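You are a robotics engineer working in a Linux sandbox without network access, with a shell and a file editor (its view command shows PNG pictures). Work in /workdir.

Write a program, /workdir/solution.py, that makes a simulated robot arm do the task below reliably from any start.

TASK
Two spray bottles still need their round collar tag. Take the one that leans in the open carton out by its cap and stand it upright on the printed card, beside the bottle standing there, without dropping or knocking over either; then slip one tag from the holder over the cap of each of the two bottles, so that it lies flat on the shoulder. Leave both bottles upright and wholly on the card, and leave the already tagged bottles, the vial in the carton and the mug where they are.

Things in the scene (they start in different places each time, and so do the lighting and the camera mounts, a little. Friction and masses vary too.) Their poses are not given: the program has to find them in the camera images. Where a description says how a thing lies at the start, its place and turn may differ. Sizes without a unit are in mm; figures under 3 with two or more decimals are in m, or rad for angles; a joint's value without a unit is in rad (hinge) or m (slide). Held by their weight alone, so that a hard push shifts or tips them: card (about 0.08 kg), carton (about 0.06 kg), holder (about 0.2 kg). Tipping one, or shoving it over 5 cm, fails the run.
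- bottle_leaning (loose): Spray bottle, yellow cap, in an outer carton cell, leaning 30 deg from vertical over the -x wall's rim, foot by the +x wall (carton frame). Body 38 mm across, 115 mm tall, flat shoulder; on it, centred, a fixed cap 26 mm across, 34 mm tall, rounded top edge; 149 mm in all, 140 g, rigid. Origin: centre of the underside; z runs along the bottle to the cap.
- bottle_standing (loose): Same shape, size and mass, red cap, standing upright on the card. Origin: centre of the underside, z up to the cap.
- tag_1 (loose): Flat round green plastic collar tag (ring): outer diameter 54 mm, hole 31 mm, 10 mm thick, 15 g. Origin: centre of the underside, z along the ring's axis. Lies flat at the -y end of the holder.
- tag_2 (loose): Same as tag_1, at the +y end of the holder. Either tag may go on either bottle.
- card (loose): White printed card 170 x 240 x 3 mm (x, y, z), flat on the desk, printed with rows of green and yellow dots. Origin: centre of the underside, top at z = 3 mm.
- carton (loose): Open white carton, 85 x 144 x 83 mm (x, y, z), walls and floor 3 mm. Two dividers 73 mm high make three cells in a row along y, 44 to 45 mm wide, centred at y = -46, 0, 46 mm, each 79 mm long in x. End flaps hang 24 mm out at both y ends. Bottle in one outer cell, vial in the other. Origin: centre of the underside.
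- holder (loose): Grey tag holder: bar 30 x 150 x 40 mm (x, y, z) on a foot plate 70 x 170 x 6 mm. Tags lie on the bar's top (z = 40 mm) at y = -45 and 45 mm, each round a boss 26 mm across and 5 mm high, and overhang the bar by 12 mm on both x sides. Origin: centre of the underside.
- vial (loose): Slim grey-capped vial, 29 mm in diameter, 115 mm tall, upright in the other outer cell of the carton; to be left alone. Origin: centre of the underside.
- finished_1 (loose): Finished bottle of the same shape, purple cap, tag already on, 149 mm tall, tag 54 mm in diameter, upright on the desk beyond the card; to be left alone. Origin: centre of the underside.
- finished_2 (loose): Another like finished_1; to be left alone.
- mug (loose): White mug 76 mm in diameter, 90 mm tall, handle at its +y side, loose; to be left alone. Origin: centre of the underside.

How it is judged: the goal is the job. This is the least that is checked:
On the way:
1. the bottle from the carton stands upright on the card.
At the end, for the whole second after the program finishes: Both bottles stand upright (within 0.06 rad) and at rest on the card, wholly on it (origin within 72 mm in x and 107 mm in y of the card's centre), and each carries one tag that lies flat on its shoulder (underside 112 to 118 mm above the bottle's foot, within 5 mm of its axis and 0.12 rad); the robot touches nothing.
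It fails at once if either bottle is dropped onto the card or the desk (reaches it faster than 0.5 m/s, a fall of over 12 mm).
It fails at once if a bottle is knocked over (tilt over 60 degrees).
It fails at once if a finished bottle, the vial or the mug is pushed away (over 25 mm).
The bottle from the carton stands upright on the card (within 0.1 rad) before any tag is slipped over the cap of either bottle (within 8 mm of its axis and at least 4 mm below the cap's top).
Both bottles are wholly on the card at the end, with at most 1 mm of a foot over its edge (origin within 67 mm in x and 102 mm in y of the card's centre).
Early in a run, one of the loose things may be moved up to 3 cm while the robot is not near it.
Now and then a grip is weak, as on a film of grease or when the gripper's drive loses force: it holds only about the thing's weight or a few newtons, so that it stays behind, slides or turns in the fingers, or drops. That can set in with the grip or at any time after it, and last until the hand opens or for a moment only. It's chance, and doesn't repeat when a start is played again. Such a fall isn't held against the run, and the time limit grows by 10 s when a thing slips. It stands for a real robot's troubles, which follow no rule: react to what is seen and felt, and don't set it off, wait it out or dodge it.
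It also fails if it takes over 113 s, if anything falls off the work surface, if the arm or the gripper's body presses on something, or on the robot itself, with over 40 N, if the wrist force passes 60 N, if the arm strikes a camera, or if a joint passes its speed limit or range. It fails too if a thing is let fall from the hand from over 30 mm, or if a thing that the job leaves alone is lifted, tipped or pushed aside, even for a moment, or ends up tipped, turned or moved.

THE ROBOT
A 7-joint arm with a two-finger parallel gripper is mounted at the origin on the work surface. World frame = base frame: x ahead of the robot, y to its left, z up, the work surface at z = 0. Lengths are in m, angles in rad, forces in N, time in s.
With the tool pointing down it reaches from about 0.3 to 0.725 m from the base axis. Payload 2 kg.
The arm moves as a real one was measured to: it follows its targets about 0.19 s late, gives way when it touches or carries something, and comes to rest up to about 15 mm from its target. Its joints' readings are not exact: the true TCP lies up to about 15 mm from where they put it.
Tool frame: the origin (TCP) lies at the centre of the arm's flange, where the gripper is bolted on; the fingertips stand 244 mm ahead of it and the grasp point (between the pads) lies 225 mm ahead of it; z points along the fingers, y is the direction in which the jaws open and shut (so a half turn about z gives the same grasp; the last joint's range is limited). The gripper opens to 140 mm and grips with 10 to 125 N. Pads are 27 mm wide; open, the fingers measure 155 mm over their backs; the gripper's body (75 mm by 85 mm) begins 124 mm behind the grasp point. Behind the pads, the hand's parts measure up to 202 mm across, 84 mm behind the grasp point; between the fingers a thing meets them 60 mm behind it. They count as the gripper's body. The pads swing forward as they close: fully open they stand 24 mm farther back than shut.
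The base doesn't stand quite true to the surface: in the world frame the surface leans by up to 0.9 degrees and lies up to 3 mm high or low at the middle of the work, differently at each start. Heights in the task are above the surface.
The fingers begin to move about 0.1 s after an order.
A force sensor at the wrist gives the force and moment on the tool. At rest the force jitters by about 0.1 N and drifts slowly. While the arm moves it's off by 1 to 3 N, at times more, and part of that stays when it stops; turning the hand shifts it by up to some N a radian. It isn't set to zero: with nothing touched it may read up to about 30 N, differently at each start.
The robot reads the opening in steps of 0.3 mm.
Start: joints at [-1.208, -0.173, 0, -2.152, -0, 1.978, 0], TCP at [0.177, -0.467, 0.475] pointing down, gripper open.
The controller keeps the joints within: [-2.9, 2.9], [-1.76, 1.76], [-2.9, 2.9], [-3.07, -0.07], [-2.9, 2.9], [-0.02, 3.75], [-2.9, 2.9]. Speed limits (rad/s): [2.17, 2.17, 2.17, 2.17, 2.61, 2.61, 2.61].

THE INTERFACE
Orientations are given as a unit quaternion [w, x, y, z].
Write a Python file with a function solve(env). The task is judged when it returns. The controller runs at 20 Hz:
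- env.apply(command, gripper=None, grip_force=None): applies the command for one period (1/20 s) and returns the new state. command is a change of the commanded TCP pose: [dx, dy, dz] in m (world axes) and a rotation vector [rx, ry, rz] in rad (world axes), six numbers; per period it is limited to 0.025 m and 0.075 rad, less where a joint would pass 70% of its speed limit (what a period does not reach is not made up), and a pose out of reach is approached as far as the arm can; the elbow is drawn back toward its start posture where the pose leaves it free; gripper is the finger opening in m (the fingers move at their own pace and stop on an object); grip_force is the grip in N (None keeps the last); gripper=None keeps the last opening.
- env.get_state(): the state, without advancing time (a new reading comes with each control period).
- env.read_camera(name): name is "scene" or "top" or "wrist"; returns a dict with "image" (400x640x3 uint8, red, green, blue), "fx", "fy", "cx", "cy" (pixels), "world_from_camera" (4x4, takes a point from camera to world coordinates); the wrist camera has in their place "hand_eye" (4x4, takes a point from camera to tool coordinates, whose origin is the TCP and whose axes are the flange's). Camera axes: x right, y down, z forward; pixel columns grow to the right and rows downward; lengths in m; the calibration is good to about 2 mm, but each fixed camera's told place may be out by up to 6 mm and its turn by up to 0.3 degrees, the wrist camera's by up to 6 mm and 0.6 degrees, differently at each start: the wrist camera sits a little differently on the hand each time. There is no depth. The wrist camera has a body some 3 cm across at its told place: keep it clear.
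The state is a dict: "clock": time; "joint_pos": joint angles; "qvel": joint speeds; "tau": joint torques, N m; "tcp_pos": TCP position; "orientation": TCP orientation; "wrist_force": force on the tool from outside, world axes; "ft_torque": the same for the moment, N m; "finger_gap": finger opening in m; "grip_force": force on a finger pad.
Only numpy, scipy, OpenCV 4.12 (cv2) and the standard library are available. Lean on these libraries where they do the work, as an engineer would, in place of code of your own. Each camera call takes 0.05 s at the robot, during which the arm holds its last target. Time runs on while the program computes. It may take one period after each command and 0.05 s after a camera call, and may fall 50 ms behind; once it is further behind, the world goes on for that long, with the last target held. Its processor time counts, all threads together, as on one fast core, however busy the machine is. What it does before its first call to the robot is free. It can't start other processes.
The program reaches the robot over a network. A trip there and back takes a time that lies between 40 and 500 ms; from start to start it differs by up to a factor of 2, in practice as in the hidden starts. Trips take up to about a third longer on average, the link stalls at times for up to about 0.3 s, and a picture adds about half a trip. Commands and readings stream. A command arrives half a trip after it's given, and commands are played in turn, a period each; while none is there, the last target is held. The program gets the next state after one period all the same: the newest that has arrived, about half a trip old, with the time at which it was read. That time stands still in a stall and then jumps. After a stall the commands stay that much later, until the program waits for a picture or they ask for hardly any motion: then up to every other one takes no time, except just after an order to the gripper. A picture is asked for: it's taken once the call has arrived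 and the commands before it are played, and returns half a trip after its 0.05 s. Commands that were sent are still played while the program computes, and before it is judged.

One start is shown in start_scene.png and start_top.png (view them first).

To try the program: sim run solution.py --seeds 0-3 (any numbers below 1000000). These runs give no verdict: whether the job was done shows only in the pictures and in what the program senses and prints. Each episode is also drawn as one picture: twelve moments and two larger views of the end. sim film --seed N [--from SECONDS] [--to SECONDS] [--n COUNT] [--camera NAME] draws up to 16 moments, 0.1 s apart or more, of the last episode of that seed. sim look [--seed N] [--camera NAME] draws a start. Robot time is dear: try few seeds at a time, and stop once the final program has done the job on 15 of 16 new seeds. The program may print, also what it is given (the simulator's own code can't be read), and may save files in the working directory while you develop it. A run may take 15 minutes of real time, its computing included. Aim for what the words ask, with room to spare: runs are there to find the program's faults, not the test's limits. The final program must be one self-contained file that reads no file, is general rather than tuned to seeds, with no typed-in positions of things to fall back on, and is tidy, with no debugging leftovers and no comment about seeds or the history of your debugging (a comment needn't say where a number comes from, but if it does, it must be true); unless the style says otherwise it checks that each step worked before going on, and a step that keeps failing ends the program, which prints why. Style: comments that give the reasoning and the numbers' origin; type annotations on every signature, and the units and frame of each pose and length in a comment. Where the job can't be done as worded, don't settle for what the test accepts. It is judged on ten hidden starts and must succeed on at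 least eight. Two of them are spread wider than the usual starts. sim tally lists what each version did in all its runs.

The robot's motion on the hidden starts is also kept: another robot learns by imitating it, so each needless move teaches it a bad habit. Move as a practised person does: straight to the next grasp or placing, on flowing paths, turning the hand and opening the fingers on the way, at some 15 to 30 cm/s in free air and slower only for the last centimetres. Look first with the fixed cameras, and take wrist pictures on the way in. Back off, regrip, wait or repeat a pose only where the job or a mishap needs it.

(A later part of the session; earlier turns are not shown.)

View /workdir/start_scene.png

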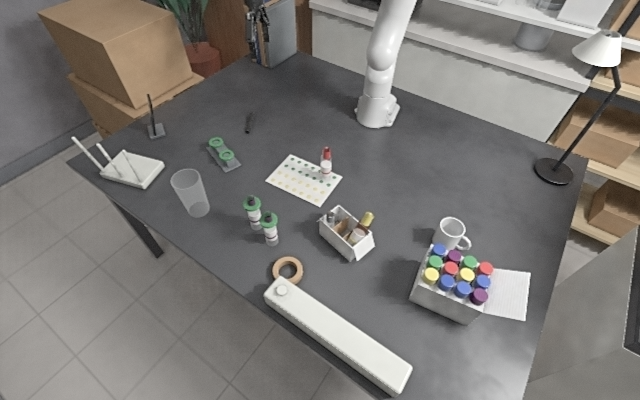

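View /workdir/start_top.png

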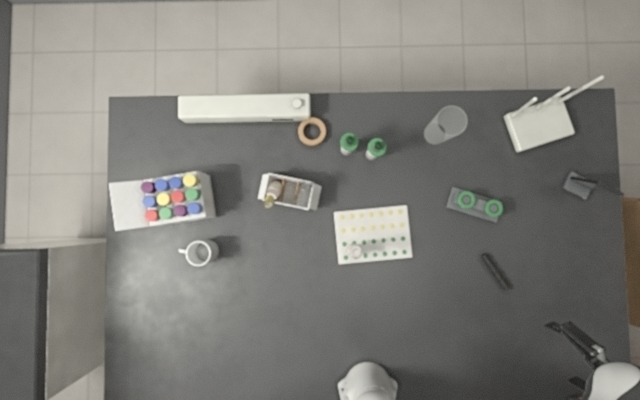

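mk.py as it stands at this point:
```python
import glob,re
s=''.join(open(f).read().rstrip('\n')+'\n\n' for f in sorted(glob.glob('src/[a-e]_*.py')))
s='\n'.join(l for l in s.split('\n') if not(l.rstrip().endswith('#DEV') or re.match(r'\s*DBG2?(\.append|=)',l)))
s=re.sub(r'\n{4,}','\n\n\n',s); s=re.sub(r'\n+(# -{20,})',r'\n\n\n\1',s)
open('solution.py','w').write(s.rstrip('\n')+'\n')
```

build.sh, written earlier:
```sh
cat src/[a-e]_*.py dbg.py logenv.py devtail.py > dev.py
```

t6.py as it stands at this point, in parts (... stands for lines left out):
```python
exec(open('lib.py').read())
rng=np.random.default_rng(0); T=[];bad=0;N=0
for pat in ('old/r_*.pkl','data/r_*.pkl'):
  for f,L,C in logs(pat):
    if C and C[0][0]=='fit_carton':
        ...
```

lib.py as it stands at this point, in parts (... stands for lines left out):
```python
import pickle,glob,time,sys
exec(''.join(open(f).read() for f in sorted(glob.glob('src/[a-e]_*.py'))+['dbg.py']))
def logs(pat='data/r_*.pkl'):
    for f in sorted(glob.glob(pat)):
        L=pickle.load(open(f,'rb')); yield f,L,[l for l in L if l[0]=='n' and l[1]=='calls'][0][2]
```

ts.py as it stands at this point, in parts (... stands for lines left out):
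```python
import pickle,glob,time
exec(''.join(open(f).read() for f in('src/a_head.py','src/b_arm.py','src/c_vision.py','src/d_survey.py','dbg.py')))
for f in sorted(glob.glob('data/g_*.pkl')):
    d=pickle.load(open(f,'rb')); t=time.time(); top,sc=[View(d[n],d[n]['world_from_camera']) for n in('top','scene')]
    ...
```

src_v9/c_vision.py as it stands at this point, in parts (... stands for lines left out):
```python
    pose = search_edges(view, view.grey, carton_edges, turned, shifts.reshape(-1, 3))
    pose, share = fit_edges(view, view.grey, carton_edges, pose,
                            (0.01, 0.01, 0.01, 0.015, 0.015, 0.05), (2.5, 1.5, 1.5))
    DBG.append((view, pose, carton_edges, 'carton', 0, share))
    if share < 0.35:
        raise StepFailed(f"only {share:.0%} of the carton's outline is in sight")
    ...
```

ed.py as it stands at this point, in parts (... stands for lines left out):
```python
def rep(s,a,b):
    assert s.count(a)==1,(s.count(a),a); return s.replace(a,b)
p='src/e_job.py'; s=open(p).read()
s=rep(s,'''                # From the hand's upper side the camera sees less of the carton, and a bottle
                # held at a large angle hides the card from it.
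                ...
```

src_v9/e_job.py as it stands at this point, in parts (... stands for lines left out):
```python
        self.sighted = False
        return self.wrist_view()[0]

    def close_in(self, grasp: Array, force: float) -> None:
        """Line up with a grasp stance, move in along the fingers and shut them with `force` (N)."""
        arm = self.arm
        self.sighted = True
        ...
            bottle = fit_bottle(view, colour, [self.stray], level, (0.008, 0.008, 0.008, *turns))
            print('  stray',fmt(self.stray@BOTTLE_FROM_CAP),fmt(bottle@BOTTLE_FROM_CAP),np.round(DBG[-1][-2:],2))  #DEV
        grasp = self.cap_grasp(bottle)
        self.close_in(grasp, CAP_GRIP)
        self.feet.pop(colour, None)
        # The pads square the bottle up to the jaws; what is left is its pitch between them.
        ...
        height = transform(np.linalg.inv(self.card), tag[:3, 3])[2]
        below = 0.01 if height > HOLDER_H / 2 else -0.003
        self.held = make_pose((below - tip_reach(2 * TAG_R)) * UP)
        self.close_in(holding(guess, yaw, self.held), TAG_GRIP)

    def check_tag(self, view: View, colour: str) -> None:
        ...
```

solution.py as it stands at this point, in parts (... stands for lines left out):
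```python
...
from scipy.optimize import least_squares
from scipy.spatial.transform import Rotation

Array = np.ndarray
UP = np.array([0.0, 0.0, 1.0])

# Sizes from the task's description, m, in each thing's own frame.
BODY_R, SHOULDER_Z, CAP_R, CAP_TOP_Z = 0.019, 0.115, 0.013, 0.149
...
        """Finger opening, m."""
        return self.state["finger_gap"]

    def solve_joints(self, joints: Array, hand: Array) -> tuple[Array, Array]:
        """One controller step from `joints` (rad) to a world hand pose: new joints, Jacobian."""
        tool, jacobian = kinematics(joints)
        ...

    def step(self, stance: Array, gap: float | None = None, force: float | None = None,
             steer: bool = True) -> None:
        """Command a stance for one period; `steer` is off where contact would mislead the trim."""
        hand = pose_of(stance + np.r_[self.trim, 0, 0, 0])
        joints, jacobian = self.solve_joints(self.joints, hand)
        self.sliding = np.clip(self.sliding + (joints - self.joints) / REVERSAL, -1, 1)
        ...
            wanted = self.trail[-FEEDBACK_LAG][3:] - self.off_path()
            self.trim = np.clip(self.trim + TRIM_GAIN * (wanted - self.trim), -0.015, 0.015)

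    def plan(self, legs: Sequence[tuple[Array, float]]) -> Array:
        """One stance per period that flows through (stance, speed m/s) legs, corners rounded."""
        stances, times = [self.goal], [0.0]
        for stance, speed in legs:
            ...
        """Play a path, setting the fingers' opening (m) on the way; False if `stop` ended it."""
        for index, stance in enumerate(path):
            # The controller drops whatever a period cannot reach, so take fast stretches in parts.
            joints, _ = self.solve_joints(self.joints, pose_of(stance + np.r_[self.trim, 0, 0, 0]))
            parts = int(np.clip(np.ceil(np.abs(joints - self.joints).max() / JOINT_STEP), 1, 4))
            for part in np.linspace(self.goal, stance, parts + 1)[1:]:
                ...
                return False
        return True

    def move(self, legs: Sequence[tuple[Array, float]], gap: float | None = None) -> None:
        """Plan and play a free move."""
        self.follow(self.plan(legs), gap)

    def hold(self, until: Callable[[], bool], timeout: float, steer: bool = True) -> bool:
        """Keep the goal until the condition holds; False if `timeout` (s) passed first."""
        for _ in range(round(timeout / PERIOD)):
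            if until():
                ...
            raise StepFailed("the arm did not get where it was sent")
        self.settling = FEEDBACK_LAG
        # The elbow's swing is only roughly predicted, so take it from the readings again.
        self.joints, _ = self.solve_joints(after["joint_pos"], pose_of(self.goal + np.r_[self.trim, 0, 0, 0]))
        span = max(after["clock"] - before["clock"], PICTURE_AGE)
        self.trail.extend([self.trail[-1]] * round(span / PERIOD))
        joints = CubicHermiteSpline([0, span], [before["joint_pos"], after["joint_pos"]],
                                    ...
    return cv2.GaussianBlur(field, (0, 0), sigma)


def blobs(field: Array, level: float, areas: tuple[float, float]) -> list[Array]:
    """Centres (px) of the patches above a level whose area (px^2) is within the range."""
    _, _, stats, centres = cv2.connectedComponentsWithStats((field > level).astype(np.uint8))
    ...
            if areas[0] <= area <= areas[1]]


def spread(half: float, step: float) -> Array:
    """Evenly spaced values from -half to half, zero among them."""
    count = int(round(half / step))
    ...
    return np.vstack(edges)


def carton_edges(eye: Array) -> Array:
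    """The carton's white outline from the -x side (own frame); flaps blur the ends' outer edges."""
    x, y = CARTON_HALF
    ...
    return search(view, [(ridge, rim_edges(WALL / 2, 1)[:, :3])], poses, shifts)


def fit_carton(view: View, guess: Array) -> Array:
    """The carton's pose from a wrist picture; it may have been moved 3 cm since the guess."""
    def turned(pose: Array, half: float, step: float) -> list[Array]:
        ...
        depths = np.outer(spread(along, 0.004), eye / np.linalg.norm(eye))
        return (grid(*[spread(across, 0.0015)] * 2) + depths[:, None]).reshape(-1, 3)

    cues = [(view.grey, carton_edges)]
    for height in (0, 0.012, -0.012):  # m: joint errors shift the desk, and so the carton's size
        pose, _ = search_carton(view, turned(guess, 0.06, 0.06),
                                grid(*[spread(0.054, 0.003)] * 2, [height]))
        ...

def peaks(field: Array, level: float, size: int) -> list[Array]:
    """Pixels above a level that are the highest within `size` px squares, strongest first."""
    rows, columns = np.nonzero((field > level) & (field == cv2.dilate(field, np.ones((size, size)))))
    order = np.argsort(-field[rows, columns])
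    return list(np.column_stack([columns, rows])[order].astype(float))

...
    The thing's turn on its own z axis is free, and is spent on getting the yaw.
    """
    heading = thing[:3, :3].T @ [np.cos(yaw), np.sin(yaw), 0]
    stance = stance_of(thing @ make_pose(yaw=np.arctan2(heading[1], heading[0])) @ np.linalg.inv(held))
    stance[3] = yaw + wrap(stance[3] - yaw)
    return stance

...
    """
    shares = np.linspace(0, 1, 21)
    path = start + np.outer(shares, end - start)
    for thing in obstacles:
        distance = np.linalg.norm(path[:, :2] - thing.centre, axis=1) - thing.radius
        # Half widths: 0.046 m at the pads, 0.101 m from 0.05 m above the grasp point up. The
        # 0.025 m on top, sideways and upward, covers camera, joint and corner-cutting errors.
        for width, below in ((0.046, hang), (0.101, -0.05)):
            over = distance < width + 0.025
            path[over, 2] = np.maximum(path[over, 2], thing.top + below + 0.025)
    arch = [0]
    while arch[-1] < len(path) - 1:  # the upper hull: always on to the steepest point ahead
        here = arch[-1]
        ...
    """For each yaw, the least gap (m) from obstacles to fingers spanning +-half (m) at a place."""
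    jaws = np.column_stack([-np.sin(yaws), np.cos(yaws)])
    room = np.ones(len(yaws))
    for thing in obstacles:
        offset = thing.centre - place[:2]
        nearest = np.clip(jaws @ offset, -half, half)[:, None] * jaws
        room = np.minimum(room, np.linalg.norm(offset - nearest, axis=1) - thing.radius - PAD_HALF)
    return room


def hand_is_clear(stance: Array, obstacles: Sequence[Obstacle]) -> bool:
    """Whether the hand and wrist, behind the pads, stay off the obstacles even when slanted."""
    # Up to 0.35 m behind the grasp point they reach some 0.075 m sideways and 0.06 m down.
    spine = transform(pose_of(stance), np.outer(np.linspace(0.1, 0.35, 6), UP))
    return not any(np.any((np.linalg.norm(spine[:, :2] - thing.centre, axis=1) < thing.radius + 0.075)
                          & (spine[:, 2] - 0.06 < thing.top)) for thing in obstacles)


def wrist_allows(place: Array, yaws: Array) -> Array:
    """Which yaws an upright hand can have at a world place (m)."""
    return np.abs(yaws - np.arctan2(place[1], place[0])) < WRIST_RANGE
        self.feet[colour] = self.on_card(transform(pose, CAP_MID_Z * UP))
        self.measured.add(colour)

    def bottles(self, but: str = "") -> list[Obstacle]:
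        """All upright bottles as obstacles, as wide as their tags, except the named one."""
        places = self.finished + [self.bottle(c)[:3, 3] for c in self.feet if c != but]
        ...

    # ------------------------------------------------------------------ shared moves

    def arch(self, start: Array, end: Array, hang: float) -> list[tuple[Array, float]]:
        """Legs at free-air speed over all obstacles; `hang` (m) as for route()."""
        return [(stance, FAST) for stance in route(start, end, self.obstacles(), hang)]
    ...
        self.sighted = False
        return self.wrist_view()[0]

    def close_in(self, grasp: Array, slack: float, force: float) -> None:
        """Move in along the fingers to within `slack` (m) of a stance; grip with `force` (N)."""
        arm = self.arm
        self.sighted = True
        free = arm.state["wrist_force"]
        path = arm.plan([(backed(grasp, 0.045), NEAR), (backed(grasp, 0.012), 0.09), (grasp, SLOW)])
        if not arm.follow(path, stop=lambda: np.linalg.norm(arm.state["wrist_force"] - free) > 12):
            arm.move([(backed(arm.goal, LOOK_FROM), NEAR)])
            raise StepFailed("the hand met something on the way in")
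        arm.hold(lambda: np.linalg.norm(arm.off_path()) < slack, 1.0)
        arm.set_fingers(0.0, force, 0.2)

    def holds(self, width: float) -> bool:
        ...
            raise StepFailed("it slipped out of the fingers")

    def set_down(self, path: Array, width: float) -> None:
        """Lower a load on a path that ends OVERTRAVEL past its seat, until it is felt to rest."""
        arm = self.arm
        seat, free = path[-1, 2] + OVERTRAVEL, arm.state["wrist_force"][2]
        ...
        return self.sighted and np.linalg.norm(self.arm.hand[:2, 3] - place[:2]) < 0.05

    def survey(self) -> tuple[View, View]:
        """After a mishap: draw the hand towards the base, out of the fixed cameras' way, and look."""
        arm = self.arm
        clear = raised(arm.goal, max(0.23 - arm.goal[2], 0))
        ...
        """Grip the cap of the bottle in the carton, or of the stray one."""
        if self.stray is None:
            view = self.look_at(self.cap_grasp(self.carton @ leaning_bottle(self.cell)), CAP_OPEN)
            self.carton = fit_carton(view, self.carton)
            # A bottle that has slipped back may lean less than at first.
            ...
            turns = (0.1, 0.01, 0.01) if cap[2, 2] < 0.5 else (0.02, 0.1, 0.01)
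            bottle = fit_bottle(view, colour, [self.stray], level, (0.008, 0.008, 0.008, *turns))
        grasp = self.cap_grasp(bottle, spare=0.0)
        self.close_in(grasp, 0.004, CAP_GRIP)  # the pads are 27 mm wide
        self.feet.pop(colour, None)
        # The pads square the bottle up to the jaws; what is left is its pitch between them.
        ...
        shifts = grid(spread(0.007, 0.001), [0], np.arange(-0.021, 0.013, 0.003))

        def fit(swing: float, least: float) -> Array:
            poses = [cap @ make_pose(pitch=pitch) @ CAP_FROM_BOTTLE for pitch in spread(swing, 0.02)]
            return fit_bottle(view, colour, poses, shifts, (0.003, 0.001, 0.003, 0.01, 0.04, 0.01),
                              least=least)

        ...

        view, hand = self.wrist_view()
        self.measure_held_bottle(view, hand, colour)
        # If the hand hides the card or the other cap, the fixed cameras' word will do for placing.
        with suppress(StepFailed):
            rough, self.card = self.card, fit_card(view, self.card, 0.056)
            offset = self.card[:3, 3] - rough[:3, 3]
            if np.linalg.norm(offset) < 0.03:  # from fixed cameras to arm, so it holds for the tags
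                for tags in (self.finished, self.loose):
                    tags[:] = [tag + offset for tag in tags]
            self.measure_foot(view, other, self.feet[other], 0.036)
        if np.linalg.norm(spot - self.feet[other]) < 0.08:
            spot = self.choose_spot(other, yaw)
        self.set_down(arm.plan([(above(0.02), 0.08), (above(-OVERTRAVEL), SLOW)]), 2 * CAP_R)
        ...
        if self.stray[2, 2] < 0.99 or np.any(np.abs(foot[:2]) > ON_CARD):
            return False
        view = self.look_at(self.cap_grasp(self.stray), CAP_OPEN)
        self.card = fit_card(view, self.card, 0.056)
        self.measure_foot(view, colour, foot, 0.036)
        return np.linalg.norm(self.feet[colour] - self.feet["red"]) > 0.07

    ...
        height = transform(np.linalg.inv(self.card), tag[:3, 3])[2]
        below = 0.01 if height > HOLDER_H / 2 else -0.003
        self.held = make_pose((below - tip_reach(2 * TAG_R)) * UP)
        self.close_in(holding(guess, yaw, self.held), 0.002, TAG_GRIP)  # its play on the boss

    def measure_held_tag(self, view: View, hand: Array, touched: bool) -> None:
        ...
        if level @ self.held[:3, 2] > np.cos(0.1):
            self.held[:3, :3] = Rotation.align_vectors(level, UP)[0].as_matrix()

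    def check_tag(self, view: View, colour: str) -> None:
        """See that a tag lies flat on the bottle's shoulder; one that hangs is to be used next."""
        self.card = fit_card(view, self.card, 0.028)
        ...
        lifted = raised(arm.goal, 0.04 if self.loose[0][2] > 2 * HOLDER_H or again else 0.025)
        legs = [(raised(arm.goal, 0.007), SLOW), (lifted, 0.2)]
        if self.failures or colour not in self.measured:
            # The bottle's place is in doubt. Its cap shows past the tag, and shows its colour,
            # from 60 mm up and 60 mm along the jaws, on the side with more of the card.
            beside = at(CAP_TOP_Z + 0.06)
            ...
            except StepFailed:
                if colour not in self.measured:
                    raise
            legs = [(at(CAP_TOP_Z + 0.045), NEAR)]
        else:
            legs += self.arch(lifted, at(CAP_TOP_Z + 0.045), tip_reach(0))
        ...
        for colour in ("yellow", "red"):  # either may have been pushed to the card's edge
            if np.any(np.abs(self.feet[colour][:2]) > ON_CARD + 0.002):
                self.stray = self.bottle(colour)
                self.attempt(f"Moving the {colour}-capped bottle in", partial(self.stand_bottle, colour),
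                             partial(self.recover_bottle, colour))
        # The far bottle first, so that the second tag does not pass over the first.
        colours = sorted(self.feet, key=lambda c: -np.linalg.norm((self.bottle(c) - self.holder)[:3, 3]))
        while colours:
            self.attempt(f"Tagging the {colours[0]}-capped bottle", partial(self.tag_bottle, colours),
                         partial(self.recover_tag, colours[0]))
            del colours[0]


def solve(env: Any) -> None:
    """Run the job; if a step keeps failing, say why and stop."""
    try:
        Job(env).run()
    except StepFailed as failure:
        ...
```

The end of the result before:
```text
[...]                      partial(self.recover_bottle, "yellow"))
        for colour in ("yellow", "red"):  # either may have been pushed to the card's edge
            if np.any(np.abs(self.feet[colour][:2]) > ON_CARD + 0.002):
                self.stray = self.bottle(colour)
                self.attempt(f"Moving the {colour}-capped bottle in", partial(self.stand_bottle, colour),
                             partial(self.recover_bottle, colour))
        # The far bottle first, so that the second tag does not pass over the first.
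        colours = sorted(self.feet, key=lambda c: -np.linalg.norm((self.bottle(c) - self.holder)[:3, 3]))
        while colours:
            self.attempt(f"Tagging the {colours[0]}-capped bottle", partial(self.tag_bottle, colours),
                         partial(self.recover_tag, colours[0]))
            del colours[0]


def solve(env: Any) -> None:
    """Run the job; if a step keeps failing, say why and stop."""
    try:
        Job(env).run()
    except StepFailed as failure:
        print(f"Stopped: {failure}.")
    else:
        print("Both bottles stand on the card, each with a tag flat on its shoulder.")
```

```bash
cd /workdir; cat > t17.py <<'E'
exec(open('lib.py').read())
inv=np.linalg.inv
for pat in ('old/r_*.pkl','old9/r_*.pkl','old10/r_*','data/r_*.pkl'):
  for f,L,C in logs(pat):
    S=[l for l in L if l[0]=='c' and l[1]=='scene']; T=[l for l in L if l[0]=='c' and l[1]=='top']
    if len(S)<2: continue
    mk=lambda l:View(l[2],l[2]['world_from_camera']); s0,s1,top=mk(S[0]),mk(S[1]),mk(T[0])
    card,red=find_card(top,s0); car,cell=find_carton(top,s0); tags=find_tags(top,s0,(HOLDER_H,SHOULDER_Z))
    d=lambda a,b:round(np.linalg.norm((a-b)[:2])*1e3)
    c0=search_card(s0,card,.042,.1)[0]; c1=search_card(s1,card,.042,.1)[0]
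    r1=[c for c in cap_places(s1,'red',CARD_H+CAP_MID_Z) if np.linalg.norm((c-red)[:2])<.05]
    tg=[d(tag_score(s0,t,.039)[0],tag_score(s1,t,.039)[0]) for t in tags]
    fc=[c for c in C if c[0]=='fit_carton' and c[4] is not None]
    ft=[d(c[3][0][0][:3,3],c[4][:3,3]) for c in C if c[0]=='fit_tag' and c[4] is not None and c[4][2,3]<.07]
    print(f[-10:-4],'t %.1f'%S[1][3]['clock'],'card',d(c0[:3,3],c1[:3,3]),'red',d(red,r1[0]) if r1 else None,'tags',tg,'carton',d(car[:3,3],fc[0][4][:3,3]) if fc else None,'tag guess',ft)
E
python t17.py
```

```text
880401 t 5.7 card 0 red 5 tags [0, 0, 0, 3, 17, 0] carton 17 tag guess [8, 4]
883853 t 6.1 card 0 red 0 tags [0, 0, 0, 0, 0, 0] carton 21 tag guess [26, 25]
887572 t 5.3 card 0 red 0 tags [0, 0, 0, 3, 0, 0] carton 18 tag guess [6, 6]
411668 t 6.5 card 0 red 0 tags [0, 0, 0, 7, 0, 0] carton 9 tag guess [4, 2]
412828 t 5.5 card 0 red 0 tags [0, 0, 0, 0, 0, 0] carton 10 tag guess [9, 9]
422885 t 8.3 card 0 red 0 tags [0, 0, 17, 3, 0, 0] carton 8 tag guess [39, 42]
423073 t 5.6 card 0 red 0 tags [0, 0, 0, 0, 17, 0] carton 16 tag guess [10, 8]
501176 t 5.2 card 0 red 0 tags [0, 0, 0, 0, 0, 0] carton 13 tag guess [11, 13]
502429 t 8.6 card 0 red 0 tags [0, 0, 0, 0, 0, 0] carton 9 tag guess [19, 21]
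974717 t 5.6 card 0 red 0 tags [0, 0, 0, 0, 17, 0] carton 19 tag guess [9, 9]
135209 t 7.3 card 0 red 0 tags [0, 0, 0, 3, 0, 0] carton 5 tag guess [14, 3, 4, 16, 2]
381946 t 6.1 card 0 red 0 tags [0, 0, 0, 0, 0, 0] carton 14 tag guess []
389904 t 9.0 card 0 red 0 tags [0, 0, 0, 0, 6, 0] carton 4 tag guess []
461162 t 8.1 card 0 red 0 tags [0, 0, 0, 3, 0, 0] carton 18 tag guess [19, 21]
801118 t 8.9 card 0 red 0 tags [0, 3, 3, 0, 6, 0] carton 4 tag guess []
835753 t 6.0 card 0 red 0 tags [0, 0, 0, 0, 0, 3] carton 14 tag guess []
008828 t 7.2 card 0 red 0 tags [0, 0, 0, 0, 0, 0] carton 16 tag guess [10, 8]
010299 t 6.1 card 0 red 0 tags [0, 0, 0, 0, 0, 0] carton 13 tag guess [12, 16]
010976 t 7.6 card 0 red 0 tags [0, 0, 0, 0, 3, 0] carton 16 tag guess [11, 15]
019783 t 8.9 card 0 red 0 tags [0, 0, 0, 0, 0, 0] carton 20 tag guess [17, 18]
105773 t 6.3 card 0 red 0 tags [0, 3, 0, 0, 0, 0] carton 25 tag guess [9, 7]
113315 t 8.4 card 0 red 0 tags [0, 0, 0, 0, 0, 0] carton 10 tag guess [17, 17]
122210 t 8.1 card 0 red 0 tags [0, 0, 0, 0, 17] carton 15 tag guess [18, 20]
158874 t 6.3 card 0 red 0 tags [0, 0, 0, 0, 0, 0] carton 10 tag guess [10, 13]
786317 t 6.1 card 0 red 0 tags [0, 0, 0, 0, 0, 0] carton 10 tag guess [10, 12]
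794210 t 8.5 card 0 red 0 tags [0, 0, 0, 0, 0, 0] carton 13 tag guess [19, 17]
810936 t 8.0 card 0 red 0 tags [0, 0, 0, 0, 0] carton 15 tag guess [18, 21]
955399 t 6.5 card 0 red 0 tags [0, 0, 0, 0, 0] carton 11 tag guess []
006456 t 8.5 card 0 red 3 tags [0, 3, 0, 0, 0] carton 21 tag guess [24, 24]
015986 t 8.7 card 0 red 0 tags [0, 0, 0, 0, 0] carton 15 tag guess [18, 19]
018622 t 11.7 card 0 red 0 tags [0, 0, 0, 0, 0] carton 15 tag guess [10, 11]
184176 t 6.0 card 0 red 0 tags [0, 0, 0, 3, 0] carton 11 tag guess [8, 8]
187628 t 6.5 card 0 red 0 tags [0, 0, 0, 3, 0, 0] carton 9 tag guess [14, 15]
187699 t 7.8 card 0 red 3 tags [3, 0, 0, 0, 0] carton 21 tag guess [24, 25]
192048 t 8.1 card 0 red 0 tags [0, 0, 0, 3, 0] carton 17 tag guess [10, 9]
```

```bash
cd /workdir; cat > t18.py <<'E'
exec(open('lib.py').read())
inv=np.linalg.inv
for pat in ('old/r_*.pkl','old9/r_*.pkl','data/r_*.pkl'):
  for f,L,C in logs(pat):
    S=[l for l in L if l[0]=='c' and l[1]=='scene']; T=[l for l in L if l[0]=='c' and l[1]=='top']
    mk=lambda l:View(l[2],l[2]['world_from_camera']); s0,top=mk(S[0]),mk(T[0])
    card,red=find_card(top,s0); car,cell=find_carton(top,s0); tags=[t for t in find_tags(top,s0,(HOLDER_H,SHOULDER_Z))]
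    fc=[c[4] for c in C if c[0]=='fit_card' and c[4] is not None]
    if not fc: continue
    ft=[c[4][:3,3] for c in C if c[0]=='fit_tag' and c[4] is not None and c[4][2,3]<.07]
    fa=[c[4] for c in C if c[0]=='fit_carton' and c[4] is not None]
    o=lambda a:np.round(a[:2]*1e3)
    fin=''
    print(f[-10:-4],'carton',o(fa[0][:3,3]-car[:3,3]),'card',o(fc[0][:3,3]-card[:3,3]),o(fc[-1][:3,3]-card[:3,3]),'tags',[o(t-min(tags,key=lambda u:np.linalg.norm(u-t))) for t in ft[:2]])
E
python t18.py; sim tally | tail -30
```

```text
880401 carton [ -7. -15.] card [ -1. -12.] [ -1. -14.] tags [array([ 4., -7.]), array([ 3., -3.])]
883853 carton [  2. -21.] card [ 14. -17.] [ 15. -16.] tags [array([ 21., -16.]), array([ 20., -14.])]
887572 carton [ -0. -18.] card [  3. -10.] [ 5. -7.] tags [array([ 2., -6.]), array([ 5., -4.])]
411668 carton [ 5. -8.] card [10. -6.] [ 9. -5.] tags [array([ 7., -3.]), array([11.,  0.])]
412828 carton [ 7. -6.] card [16. -8.] [ 15. -10.] tags [array([16., -3.]), array([11., -2.])]
422885 carton [7. 4.] card [11. 19.] [11. 20.] tags [array([  5., -11.]), array([  4., -14.])]
423073 carton [ -7. -15.] card [  1. -11.] [  1. -12.] tags [array([ 3., -5.]), array([ 1., -3.])]
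501176 carton [  2. -13.] card [11. -9.] [12. -9.] tags [array([12.,  2.]), array([12.,  5.])]
502429 carton [9. 4.] card [13. -5.] [11. -8.] tags [array([ 6., -5.]), array([ 3., -6.])]
974717 carton [-16. -11.] card [  1. -11.] [  1. -12.] tags [array([ 3., -7.]), array([ 1., -3.])]
135209 carton [4. 3.] card [10. -5.] [ 8. -7.] tags [array([ 3., -4.]), array([ 3., -2.])]
461162 carton [18.  3.] card [19. -5.] [ 14. -10.] tags [array([ 10., -10.]), array([ 8., -8.])]
835753 carton [  1. -14.] card [  7. -13.] [  7. -13.] tags []
008828 carton [  1. -16.] card [  5. -12.] [  6. -11.] tags [array([ 4., -4.]), array([ 2., -8.])]
010299 carton [  2. -13.] card [11. -8.] [10. -8.] tags [array([9., 2.]), array([9., 4.])]
010976 carton [13. 10.] card [10. -2.] [10. -4.] tags [array([ 5., -1.]), array([ 3., -1.])]
019783 carton [19. -6.] card [  9. -23.] [  8. -23.] tags [array([  2., -22.]), array([ -2., -25.])]
105773 carton [ -6. -24.] card [  0. -17.] [  2. -15.] tags [array([  2., -10.]), array([ 1., -8.])]
113315 carton [8. 5.] card [10. -9.] [ 8. -8.] tags [array([ 7., -9.]), array([  6., -10.])]
122210 carton [15.  1.] card [ 15. -11.] [ 14. -14.] tags [array([  5., -14.]), array([  3., -15.])]
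158874 carton [-4. -9.] card [ 6. -5.] [ 7. -2.] tags [array([3., 5.]), array([5., 8.])]
184176 carton [ -0. -11.] card [ 8. -7.] [ 9. -5.] tags [array([11.,  4.]), array([11.,  3.])]
187628 carton [8. 4.] card [ 7. -4.] [ 9. -4.] tags [array([ 5., -2.]), array([ 1., -4.])]
187699 carton [20.  6.] card [20. -6.] [20. -8.] tags [array([ 12., -11.]), array([ 10., -11.])]
192048 carton [13. 10.] card [8. 3.] [10.  1.] tags [array([8., 3.]), array([5., 6.])]
versions 1-1: 16 runs
version 2, ex.py: 2 runs, on seeds 0-1; peak wrist force 1 N, highest fall 0 mm, largest shift of a thing to be left alone 0 mm
version 3, dev.py: 3 runs, on seeds 0-2; peak wrist force 5 N, highest fall 0 mm, largest shift of a thing to be left alone 5 mm
version 4, dev.py: 6 runs, on seeds 2-7; peak wrist force 6 N, highest fall 0 mm, largest shift of a thing to be left alone 2 mm
version 5, dev.py: 1 runs, on seeds 2; peak wrist force 6 N, highest fall 0 mm, largest shift of a thing to be left alone 0 mm
version 6, dev_f.py: 1 runs, on seeds 8; peak wrist force 23 N, highest fall 96 mm, largest shift of a thing to be left alone 0 mm
version 7, dev_f.py: 3 runs, on seeds 9-11; peak wrist force 6 N, highest fall 133 mm, largest shift of a thing to be left alone 14 mm
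version 8, dev_f.py: 2 runs, on seeds 9-10; peak wrist force 5 N, highest fall 120 mm, largest shift of a thing to be left alone 22 mm
version 9, dev.py: 8 runs, on seeds 100-107; peak wrist force 16 N, highest fall 43 mm, largest shift of a thing to be left alone 2 mm
version 10, dev.py: 3 runs, on seeds 103-104,107; peak wrist force 1 N, highest fall 0 mm, largest shift of a thing to be left alone 0 mm
version 11, dev.py: 3 runs, on seeds 103-104,107; peak wrist force 9 N, highest fall 0 mm, largest shift of a thing to be left alone 0 mm
version 12, dev.py: 4 runs, on seeds 104,108-110; peak wrist force 8 N, highest fall 0 mm, largest shift of a thing to be left alone 2 mm
version 13, dev.py: 4 runs, on seeds 108-111; peak wrist force 8 N, highest fall 0 mm, largest shift of a thing to be left alone 3 mm
The program as it stands hasn't run.
```

```bash
cd /workdir; cat > ed.py <<'E'
def rep(s,a,b):
    assert s.count(a)==1,(s.count(a),a); return s.replace(a,b)
def cut(s,a,b,new):
    i=s.index(a); j=s.index(b,i); return s[:i]+new+s[j:]
p='src/b_arm.py'; s=open(p).read()
s=rep(s,'''        self.joints, _ = self.solve_joints(after["joint_pos"], pose_of(self.goal + np.r_[self.trim, 0, 0, 0]))
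''','''        self.joints, _ = self.solve_joints(after["joint_pos"], self.trimmed(self.goal))
''')
s=rep(s,"hand = pose_of(stance + np.r_[self.trim, 0, 0, 0])","hand = self.trimmed(stance)")
s=rep(s,"self.solve_joints(self.joints, pose_of(stance + np.r_[self.trim, 0, 0, 0]))","self.solve_joints(self.joints, self.trimmed(stance))")
s=rep(s,'''    def solve_joints(''','''    def trimmed(self, stance: Array) -> Array:
        """The world hand pose to ask for, so that the hand ends up at the stance."""
        return pose_of(stance + np.r_[self.trim, 0, 0, 0])

    def solve_joints(''')
s=rep(s,'''        """Command a stance for one period; `steer` is off where contact would mislead the trim."""''','''        """Command a stance, and any new opening (m) and grip (N), for one period.

        `steer` is off where contact would mislead the trim.
        """''')
s=rep(s,'''steer: bool = True) -> bool:
        """Keep the goal''','''steer: bool = True) -> bool:
        """Keep the goal''')
open(p,'w').write(s)

p='src/c_vision.py'; s=open(p).read()
s=cut(s,'def blobs(','def spread(','')
s=rep(s,"def carton_edges(eye: Array) -> Array:","def carton_edges() -> Array:")
s=rep(s,"    cues = [(view.grey, carton_edges)]\n","    edges = carton_edges()\n    cues = [(view.grey, lambda eye: edges)]\n")
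s=rep(s,"DBG.append((view, pose, carton_edges,","DBG.append((view, pose, cues[0][1],")
open(p,'w').write(s)

p='src/d_survey.py'; s=open(p).read()
s=rep(s,'''    rows, columns = np.nonzero((field > level) & (field == cv2.dilate(field, np.ones((size, size)))))
''','''    highest = field == cv2.dilate(field, np.ones((size, size)))
    rows, columns = np.nonzero(highest & (field > level))
''')
open(p,'w').write(s)

p='src/e_job.py'; s=open(p).read()
s=rep(s,'''    stance = stance_of(thing @ make_pose(yaw=np.arctan2(heading[1], heading[0])) @ np.linalg.inv(held))
''','''    turned = thing @ make_pose(yaw=np.arctan2(heading[1], heading[0]))
    stance = stance_of(turned @ np.linalg.inv(held))
''')
s=cut(s,"    return not any(np.any((np.linalg.norm(spine","def wrist_allows",'''    for thing in obstacles:
        beside = np.linalg.norm(spine[:, :2] - thing.centre, axis=1) < thing.radius + 0.075
        if np.any(beside & (spine[:, 2] - 0.06 < thing.top)):
            return False
    return True


''')
s=rep(s,'''    def close_in(self, grasp: Array, slack: float, force: float) -> None:
        """Move in along the fingers to within `slack` (m) of a stance; grip with `force` (N)."""''','''    def close_in(self, grasp: Array, force: float) -> None:
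        """Line up with a grasp stance, move in along the fingers and grip with `force` (N)."""''')
s=rep(s,'''        arm.hold(lambda: np.linalg.norm(arm.off_path()) < slack, 1.0)
''','''        # An error along the jaws shoves the thing, and its carton or holder with it, so it must
        # be within the 2.5 mm of play they leave. The other ways, the pads are wide and long.
        slack = np.array([0.004, 0.0023, 0.004])  # m, hand frame
        arm.hold(lambda: np.all(np.abs(arm.off_path() @ arm.hand[:3, :3]) < slack), 1.0)
''')
s=rep(s,"self.close_in(grasp, 0.004, CAP_GRIP)  # the pads are 27 mm wide","self.close_in(grasp, CAP_GRIP)")
s=rep(s,"self.close_in(holding(guess, yaw, self.held), 0.002, TAG_GRIP)  # its play on the boss","self.close_in(holding(guess, yaw, self.held), TAG_GRIP)")
s=rep(s,'''        path = arm.plan([(backed(grasp, 0.045), NEAR), (backed(grasp, 0.012), 0.09), (grasp, SLOW)])
''','''        path = arm.plan([(backed(grasp, 0.045), NEAR), (backed(grasp, 0.012), 0.09), (grasp, SLOW)])
        # Free moves upset the force reading by some 3 N, at times more: 12 N is a real touch.
''')
s=rep(s,'''        """After a mishap: draw the hand towards the base, out of the fixed cameras' way, and look."""''','''        """After a mishap: draw the hand in, out of the fixed cameras' way, and look with both."""''')
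s=rep(s,'''        """Lower a load on a path that ends OVERTRAVEL past its seat, until it is felt to rest."""''','''        """Lower a load of a width (m) until it is felt to rest, OVERTRAVEL above the path's end."""''')
s=rep(s,'''            poses = [cap @ make_pose(pitch=pitch) @ CAP_FROM_BOTTLE for pitch in spread(swing, 0.02)]
''','''            poses = [cap @ make_pose(pitch=p) @ CAP_FROM_BOTTLE for p in spread(swing, 0.02)]
''')
s=cut(s,"        # If the hand hides the card or the other cap, the fixed","        if np.linalg.norm(spot - self.feet[other]) < 0.08:",'''        # If the hand hides the card or the other cap, the fixed cameras' word will do for placing.
        with suppress(StepFailed):
            self.take_over_card(view)
            self.measure_foot(view, other, self.feet[other], MOVED)
''')
s=rep(s,'''    def bottles(self''','''    def take_over_card(self, view: View) -> None:
        """Replace the fixed cameras' card by the wrist camera's, and shift the tags with it."""
        rough, self.card = self.card, fit_card(view, self.card, MOVED + 0.02)
        offset = (self.card - rough)[:3, 3]
        if np.linalg.norm(offset) < 0.03:  # what camera and joint errors can add up to
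            for tags in (self.finished, self.loose):
                tags[:] = [tag + offset for tag in tags]

    def bottles(self''')
s=rep(s,"self.card = fit_card(view, self.card, 0.056)\n        self.measure_foot(view, colour, foot, 0.036)","self.card = fit_card(view, self.card, MOVED + 0.02)\n        self.measure_foot(view, colour, foot, MOVED)")
s=rep(s,"TRIES = 4","MOVED = 0.036  # m: a thing may have been moved by 3 cm, and was known to some 6 mm\nTRIES = 4")
s=cut(s,"            # The bottle's place is in doubt. Its cap shows past","            legs = [(at(CAP_TOP_Z + 0.045), NEAR)]",'''            self.look_past_tag(colour, legs, at(CAP_TOP_Z + 0.06))
''')
s=rep(s,'''    def check_tag(''','''    def look_past_tag(self, colour: str, lift: Legs, above: Array) -> None:
        """Measure a bottle whose place is in doubt, from beside a stance above it, tag in hand."""
        # From 60 mm along the jaws the cap shows past the tag, and is seen aslant, in its colour.
        jaws = pose_of(above)[:3, 1]
        side = np.copysign(0.06, jaws @ (self.card - self.bottle(colour))[:3, 3])  # over the card
        way = self.arch(lift[-1][0], above + np.r_[side * jaws, 0, 0, 0], tip_reach(0))
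        self.carry(self.arm.plan([*lift, *way]), 2 * TAG_R)
        view, _ = self.wrist_view()
        self.card = fit_card(view, self.card, 0.028)
        try:
            self.measure_foot(view, colour, self.feet[colour], MOVED)
        except StepFailed:
            if colour not in self.measured:  # else the earlier measurement gets another try
                raise

    def check_tag(''')
s=rep(s,"hang: float) -> list[tuple[Array, float]]:","hang: float) -> Legs:")
s=cut(s,"                self.attempt(f\"Moving the","def solve(",'''                self.attempt(f"Moving the {colour}-capped bottle in",
                             partial(self.stand_bottle, colour),
                             partial(self.recover_bottle, colour))
        # The far bottle first, so that the second tag does not pass over the first.
        colours = sorted(self.feet, reverse=True,
                         key=lambda c: np.linalg.norm((self.bottle(c) - self.holder)[:3, 3]))
        while colours:
            self.attempt(f"Tagging the {colours[0]}-capped bottle",
                         partial(self.tag_bottle, colours), partial(self.recover_tag, colours[0]))
            del colours[0]


''')
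open(p,'w').write(s)
p='src/a_head.py'; s=open(p).read()
s=rep(s,"Array = np.ndarray\n","Array = np.ndarray\nLegs = Sequence[tuple[Array, float]]  # stances to pass through, each with a speed in m/s\n")
open(p,'w').write(s)
p='src/b_arm.py'; s=open(p).read()
s=s.replace("legs: Sequence[tuple[Array, float]]","legs: Legs").replace("flows through (stance, speed m/s) legs, corners","flows through the legs, corners")
open(p,'w').write(s)
E
python ed.py; sh build.sh; python mk.py; awk 'length>100{print FNR": "length}' solution.py; cat > t19.py <<'E'
exec(open('lib.py').read())
inv=np.linalg.inv
class A: pass
for pat in ('old9/r_*.pkl','data/r_*.pkl'):
  for f,L,C in logs(pat):
    W=[l for l in L if l[0]=='c' and l[1]=='wrist']; mount=calibrate_wrist(W[0][2],W[0][3]['finger_gap'])
    v=View(W[2][2],mount); o=[]
    for p,dz in ((0,0),(.1,0),(-.12,0),(.3,.008),(-.45,.012),(.5,0)):
        j=A(); j.held=make_pose((0,0,-.009+dz),pitch=p)@CAP_FROM_BOTTLE; t=time.process_time()
        try: Job.measure_held_bottle(j,v,np.eye(4),'yellow'); o.append('%5.1f/%5.1f/%.2f/%.1fs'%(*fmt(j.held@BOTTLE_FROM_CAP)[[2,4]],DBG[-1][-1],time.process_time()-t))
        except StepFailed: o.append('fail')
    print(f[-10:-4],*o)
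E
python t19.py
```

```text
  held [ -2.8  -0.1 -10.6  -0.    0.8  -0.3] [0.16 0.79]
  held [ -2.7  -0.1 -10.8  -0.    0.8  -0.3] [0.16 0.79]
  held [ -2.3  -0.4 -12.2  -0.    0.7   0. ] [0.16 0.66]
  held [ -2.7  -0.1 -10.9  -0.    0.8  -0.3] [0.16 0.79]
  held [ -2.8  -0.1 -10.5  -0.    0.8  -0.3] [0.16 0.79]
  held [ -2.8  -0.1 -10.6  -0.    0.8  -0.3] [0.16 0.79]
008828 -10.6/  0.8/0.79/0.1s -10.8/  0.8/0.79/0.1s -12.2/  0.7/0.66/0.1s -10.9/  0.8/0.79/0.3s -10.5/  0.8/0.79/0.4s -10.6/  0.8/0.79/0.3s
  held [-0.5 -0.2 -8.1 -0.   0.3  0.3] [0.2  0.72]
  held [-0.2 -0.3 -9.2 -0.   0.4  0.3] [0.2  0.71]
  held [-0.5 -0.2 -8.1 -0.   0.3  0.3] [0.2  0.72]
  held [-0.4 -0.2 -8.3 -0.   0.3  0.3] [0.2  0.72]
  held [-0.4 -0.2 -8.5 -0.   0.4  0.3] [0.2  0.71]
  held [-0.5 -0.2 -8.1 -0.   0.3  0.3] [0.2  0.72]
010299  -8.1/  0.3/0.72/0.1s  -9.2/  0.4/0.71/0.1s  -8.1/  0.3/0.72/0.5s  -8.3/  0.3/0.72/0.3s  -8.5/  0.4/0.71/0.4s  -8.1/  0.3/0.72/0.3s
  held [-1.2 -0.1 -7.2 -0.   0.4 -0.3] [0.23 0.73]
  held [-0.7 -0.2 -8.7  0.   0.6 -0.3] [0.23 0.71]
  held [-1.2 -0.1 -7.  -0.   0.4 -0.3] [0.23 0.71]
  held [-1.  -0.1 -7.8  0.   0.5 -0.3] [0.23 0.72]
  held [-1.1 -0.1 -7.4  0.   0.4 -0.3] [0.23 0.72]
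  held [-1.2 -0.1 -7.2 -0.   0.4 -0.3] [0.23 0.73]
010976  -7.2/  0.4/0.73/0.1s  -8.7/  0.6/0.71/0.1s  -7.0/  0.4/0.71/0.1s  -7.8/  0.5/0.72/0.4s  -7.4/  0.4/0.72/0.4s  -7.2/  0.4/0.73/0.3s
  held [-6.   0.   5.1 -0.   3.3 -0.3] [0.22 0.81]
  held [-6.   0.   5.1 -0.   3.3 -0.3] [0.22 0.81]
  held [-6.   0.   5.1 -0.   3.3 -0.3] [0.22 0.81]
  held [-6.   0.   5.2 -0.   3.3 -0.3] [0.22 0.81]
  held [-6.   0.   5.2  0.   3.3 -0.2] [0.22 0.82]
  held [-6.   0.   5.1 -0.   3.3 -0.3] [0.22 0.81]
019783   5.1/  3.3/0.81/0.1s   5.1/  3.3/0.81/0.1s   5.1/  3.3/0.81/0.4s   5.2/  3.3/0.81/0.4s   5.2/  3.3/0.82/0.5s   5.1/  3.3/0.81/0.4s
  held [  0.6  -0.4 -11.3  -0.    0.3  -0. ] [0.15 0.77]
  held [  0.8  -0.3 -12.   -0.    0.3  -0. ] [0.15 0.76]
  held [  0.6  -0.4 -11.3  -0.    0.3  -0. ] [0.15 0.77]
  held [  0.6  -0.4 -11.4  -0.    0.3  -0. ] [0.15 0.76]
  held [  0.6  -0.4 -11.4  -0.    0.3  -0. ] [0.15 0.76]
  held [  0.6  -0.4 -11.3  -0.    0.3  -0. ] [0.15 0.77]
105773 -11.3/  0.3/0.77/0.1s -12.0/  0.3/0.76/0.1s -11.3/  0.3/0.77/0.5s -11.4/  0.3/0.76/0.4s -11.4/  0.3/0.76/0.4s -11.3/  0.3/0.77/0.3s
  held [-0.7  0.2 -9.6 -0.   0.   0.5] [0.08 0.73]
  held [ -0.4   0.2 -10.7  -0.    0.1   0.5] [0.08 0.72]
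  held [-0.7  0.2 -9.6 -0.   0.   0.5] [0.08 0.73]
  held [-0.7  0.2 -9.6 -0.   0.   0.5] [0.08 0.73]
  held [-0.7  0.2 -9.7 -0.   0.1  0.5] [0.08 0.73]
  held [-0.7  0.2 -9.6 -0.   0.   0.5] [0.08 0.73]
113315  -9.6/  0.0/0.73/0.1s -10.7/  0.1/0.72/0.1s  -9.6/  0.0/0.73/0.4s  -9.6/  0.0/0.73/0.4s  -9.7/  0.1/0.73/0.5s  -9.6/  0.0/0.73/0.3s
  held [-2.  -0.3 -8.4  0.   2.8  0.2] [0.23 0.72]
  held [-2.  -0.3 -8.4  0.   2.8  0.2] [0.23 0.72]
  held [-2.  -0.3 -8.4  0.   2.8  0.2] [0.23 0.72]
  held [-2.  -0.3 -8.4  0.   2.8  0.2] [0.23 0.72]
  held [-2.  -0.3 -8.4  0.   2.8  0.2] [0.23 0.72]
  held [-2.  -0.3 -8.4  0.   2.8  0.2] [0.23 0.72]
122210  -8.4/  2.8/0.72/0.1s  -8.4/  2.8/0.72/0.1s  -8.4/  2.8/0.72/0.4s  -8.4/  2.8/0.72/0.5s  -8.4/  2.8/0.72/0.5s  -8.4/  2.8/0.72/0.4s
  held [  1.5  -0.5 -10.7   0.    0.4   0.3] [0.28 0.72]
  held [  1.9  -0.6 -11.8   0.    0.4   0.3] [0.28 0.74]
  held [  1.5  -0.5 -10.7   0.    0.4   0.3] [0.28 0.72]
  held [  1.5  -0.5 -10.9   0.    0.4   0.3] [0.28 0.72]
  held [  1.6  -0.6 -10.9   0.    0.4   0.3] [0.28 0.72]
  held [  1.5  -0.5 -10.7   0.    0.4   0.3] [0.28 0.72]
158874 -10.7/  0.4/0.72/0.1s -11.8/  0.4/0.74/0.1s -10.7/  0.4/0.72/0.3s -10.9/  0.4/0.72/0.4s -10.9/  0.4/0.72/0.4s -10.7/  0.4/0.72/0.3s
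  held [ -0.2   0.1 -10.7  -0.    0.2  -0.2] [0.18 0.77]
  held [  0.2   0.  -11.7   0.    0.2  -0.2] [0.18 0.77]
  held [-0.5  0.2 -9.7  0.   0.  -0.2] [0.18 0.67]
  held [ -0.1   0.1 -10.9  -0.    0.2  -0.2] [0.18 0.77]
  held [ -0.1   0.1 -10.8  -0.    0.2  -0.2] [0.18 0.77]
  held [ -0.2   0.1 -10.7  -0.    0.2  -0.2] [0.18 0.77]
184176 -10.7/  0.2/0.77/0.0s -11.7/  0.2/0.77/0.1s  -9.7/  0.0/0.67/0.1s -10.9/  0.2/0.77/0.4s -10.8/  0.2/0.77/0.4s -10.7/  0.2/0.77/0.3s
  held [ 0.3 -0.  -9.6  0.   0.   0.5] [0.13 0.76]
  held [  0.7  -0.1 -10.6  -0.    0.1   0.4] [0.13 0.74]
  held [ 0.3 -0.  -9.6  0.   0.   0.5] [0.13 0.76]
  held [ 0.4 -0.  -9.9 -0.   0.1  0.4] [0.13 0.75]
  held [ 0.4 -0.1 -9.9 -0.   0.1  0.5] [0.13 0.74]
  held [ 0.3 -0.  -9.6  0.   0.   0.5] [0.13 0.76]
187628  -9.6/  0.0/0.76/0.1s -10.6/  0.1/0.74/0.1s  -9.6/  0.0/0.76/0.4s  -9.9/  0.1/0.75/0.4s  -9.9/  0.1/0.74/0.4s  -9.6/  0.0/0.76/0.3s
  held [  1.1  -0.2 -10.3   0.   -0.1  -0.2] [0.18 0.77]
  held [  1.2  -0.2 -10.7   0.   -0.1  -0.2] [0.18 0.76]
  held [  1.1  -0.2 -10.3   0.   -0.1  -0.2] [0.18 0.77]
  held [  1.1  -0.2 -10.3   0.   -0.1  -0.2] [0.18 0.77]
  held [  1.1  -0.2 -10.2  -0.   -0.1  -0.2] [0.18 0.77]
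  held [  1.1  -0.2 -10.3   0.   -0.1  -0.2] [0.18 0.77]
187699 -10.3/ -0.1/0.77/0.1s -10.7/ -0.1/0.76/0.1s -10.3/ -0.1/0.77/0.5s -10.3/ -0.1/0.77/0.4s -10.2/ -0.1/0.77/0.4s -10.3/ -0.1/0.77/0.3s
  held [ -0.2  -0.1 -10.   -0.    3.    0.3] [0.4  0.76]
  held [ -0.2  -0.1 -10.   -0.    3.    0.3] [0.4  0.76]
  held [ -0.2  -0.1 -10.   -0.    3.    0.3] [0.4  0.76]
  held [-0.2 -0.2 -9.9 -0.   3.   0.3] [0.4  0.76]
  held [ -0.1  -0.2 -10.3  -0.    3.1   0.3] [0.4  0.77]
  held [ -0.2  -0.1 -10.   -0.    3.    0.3] [0.4  0.76]
192048 -10.0/  3.0/0.76/0.1s -10.0/  3.0/0.76/0.1s -10.0/  3.0/0.76/0.4s  -9.9/  3.0/0.76/0.4s -10.3/  3.1/0.77/0.4s -10.0/  3.0/0.76/0.3s
```

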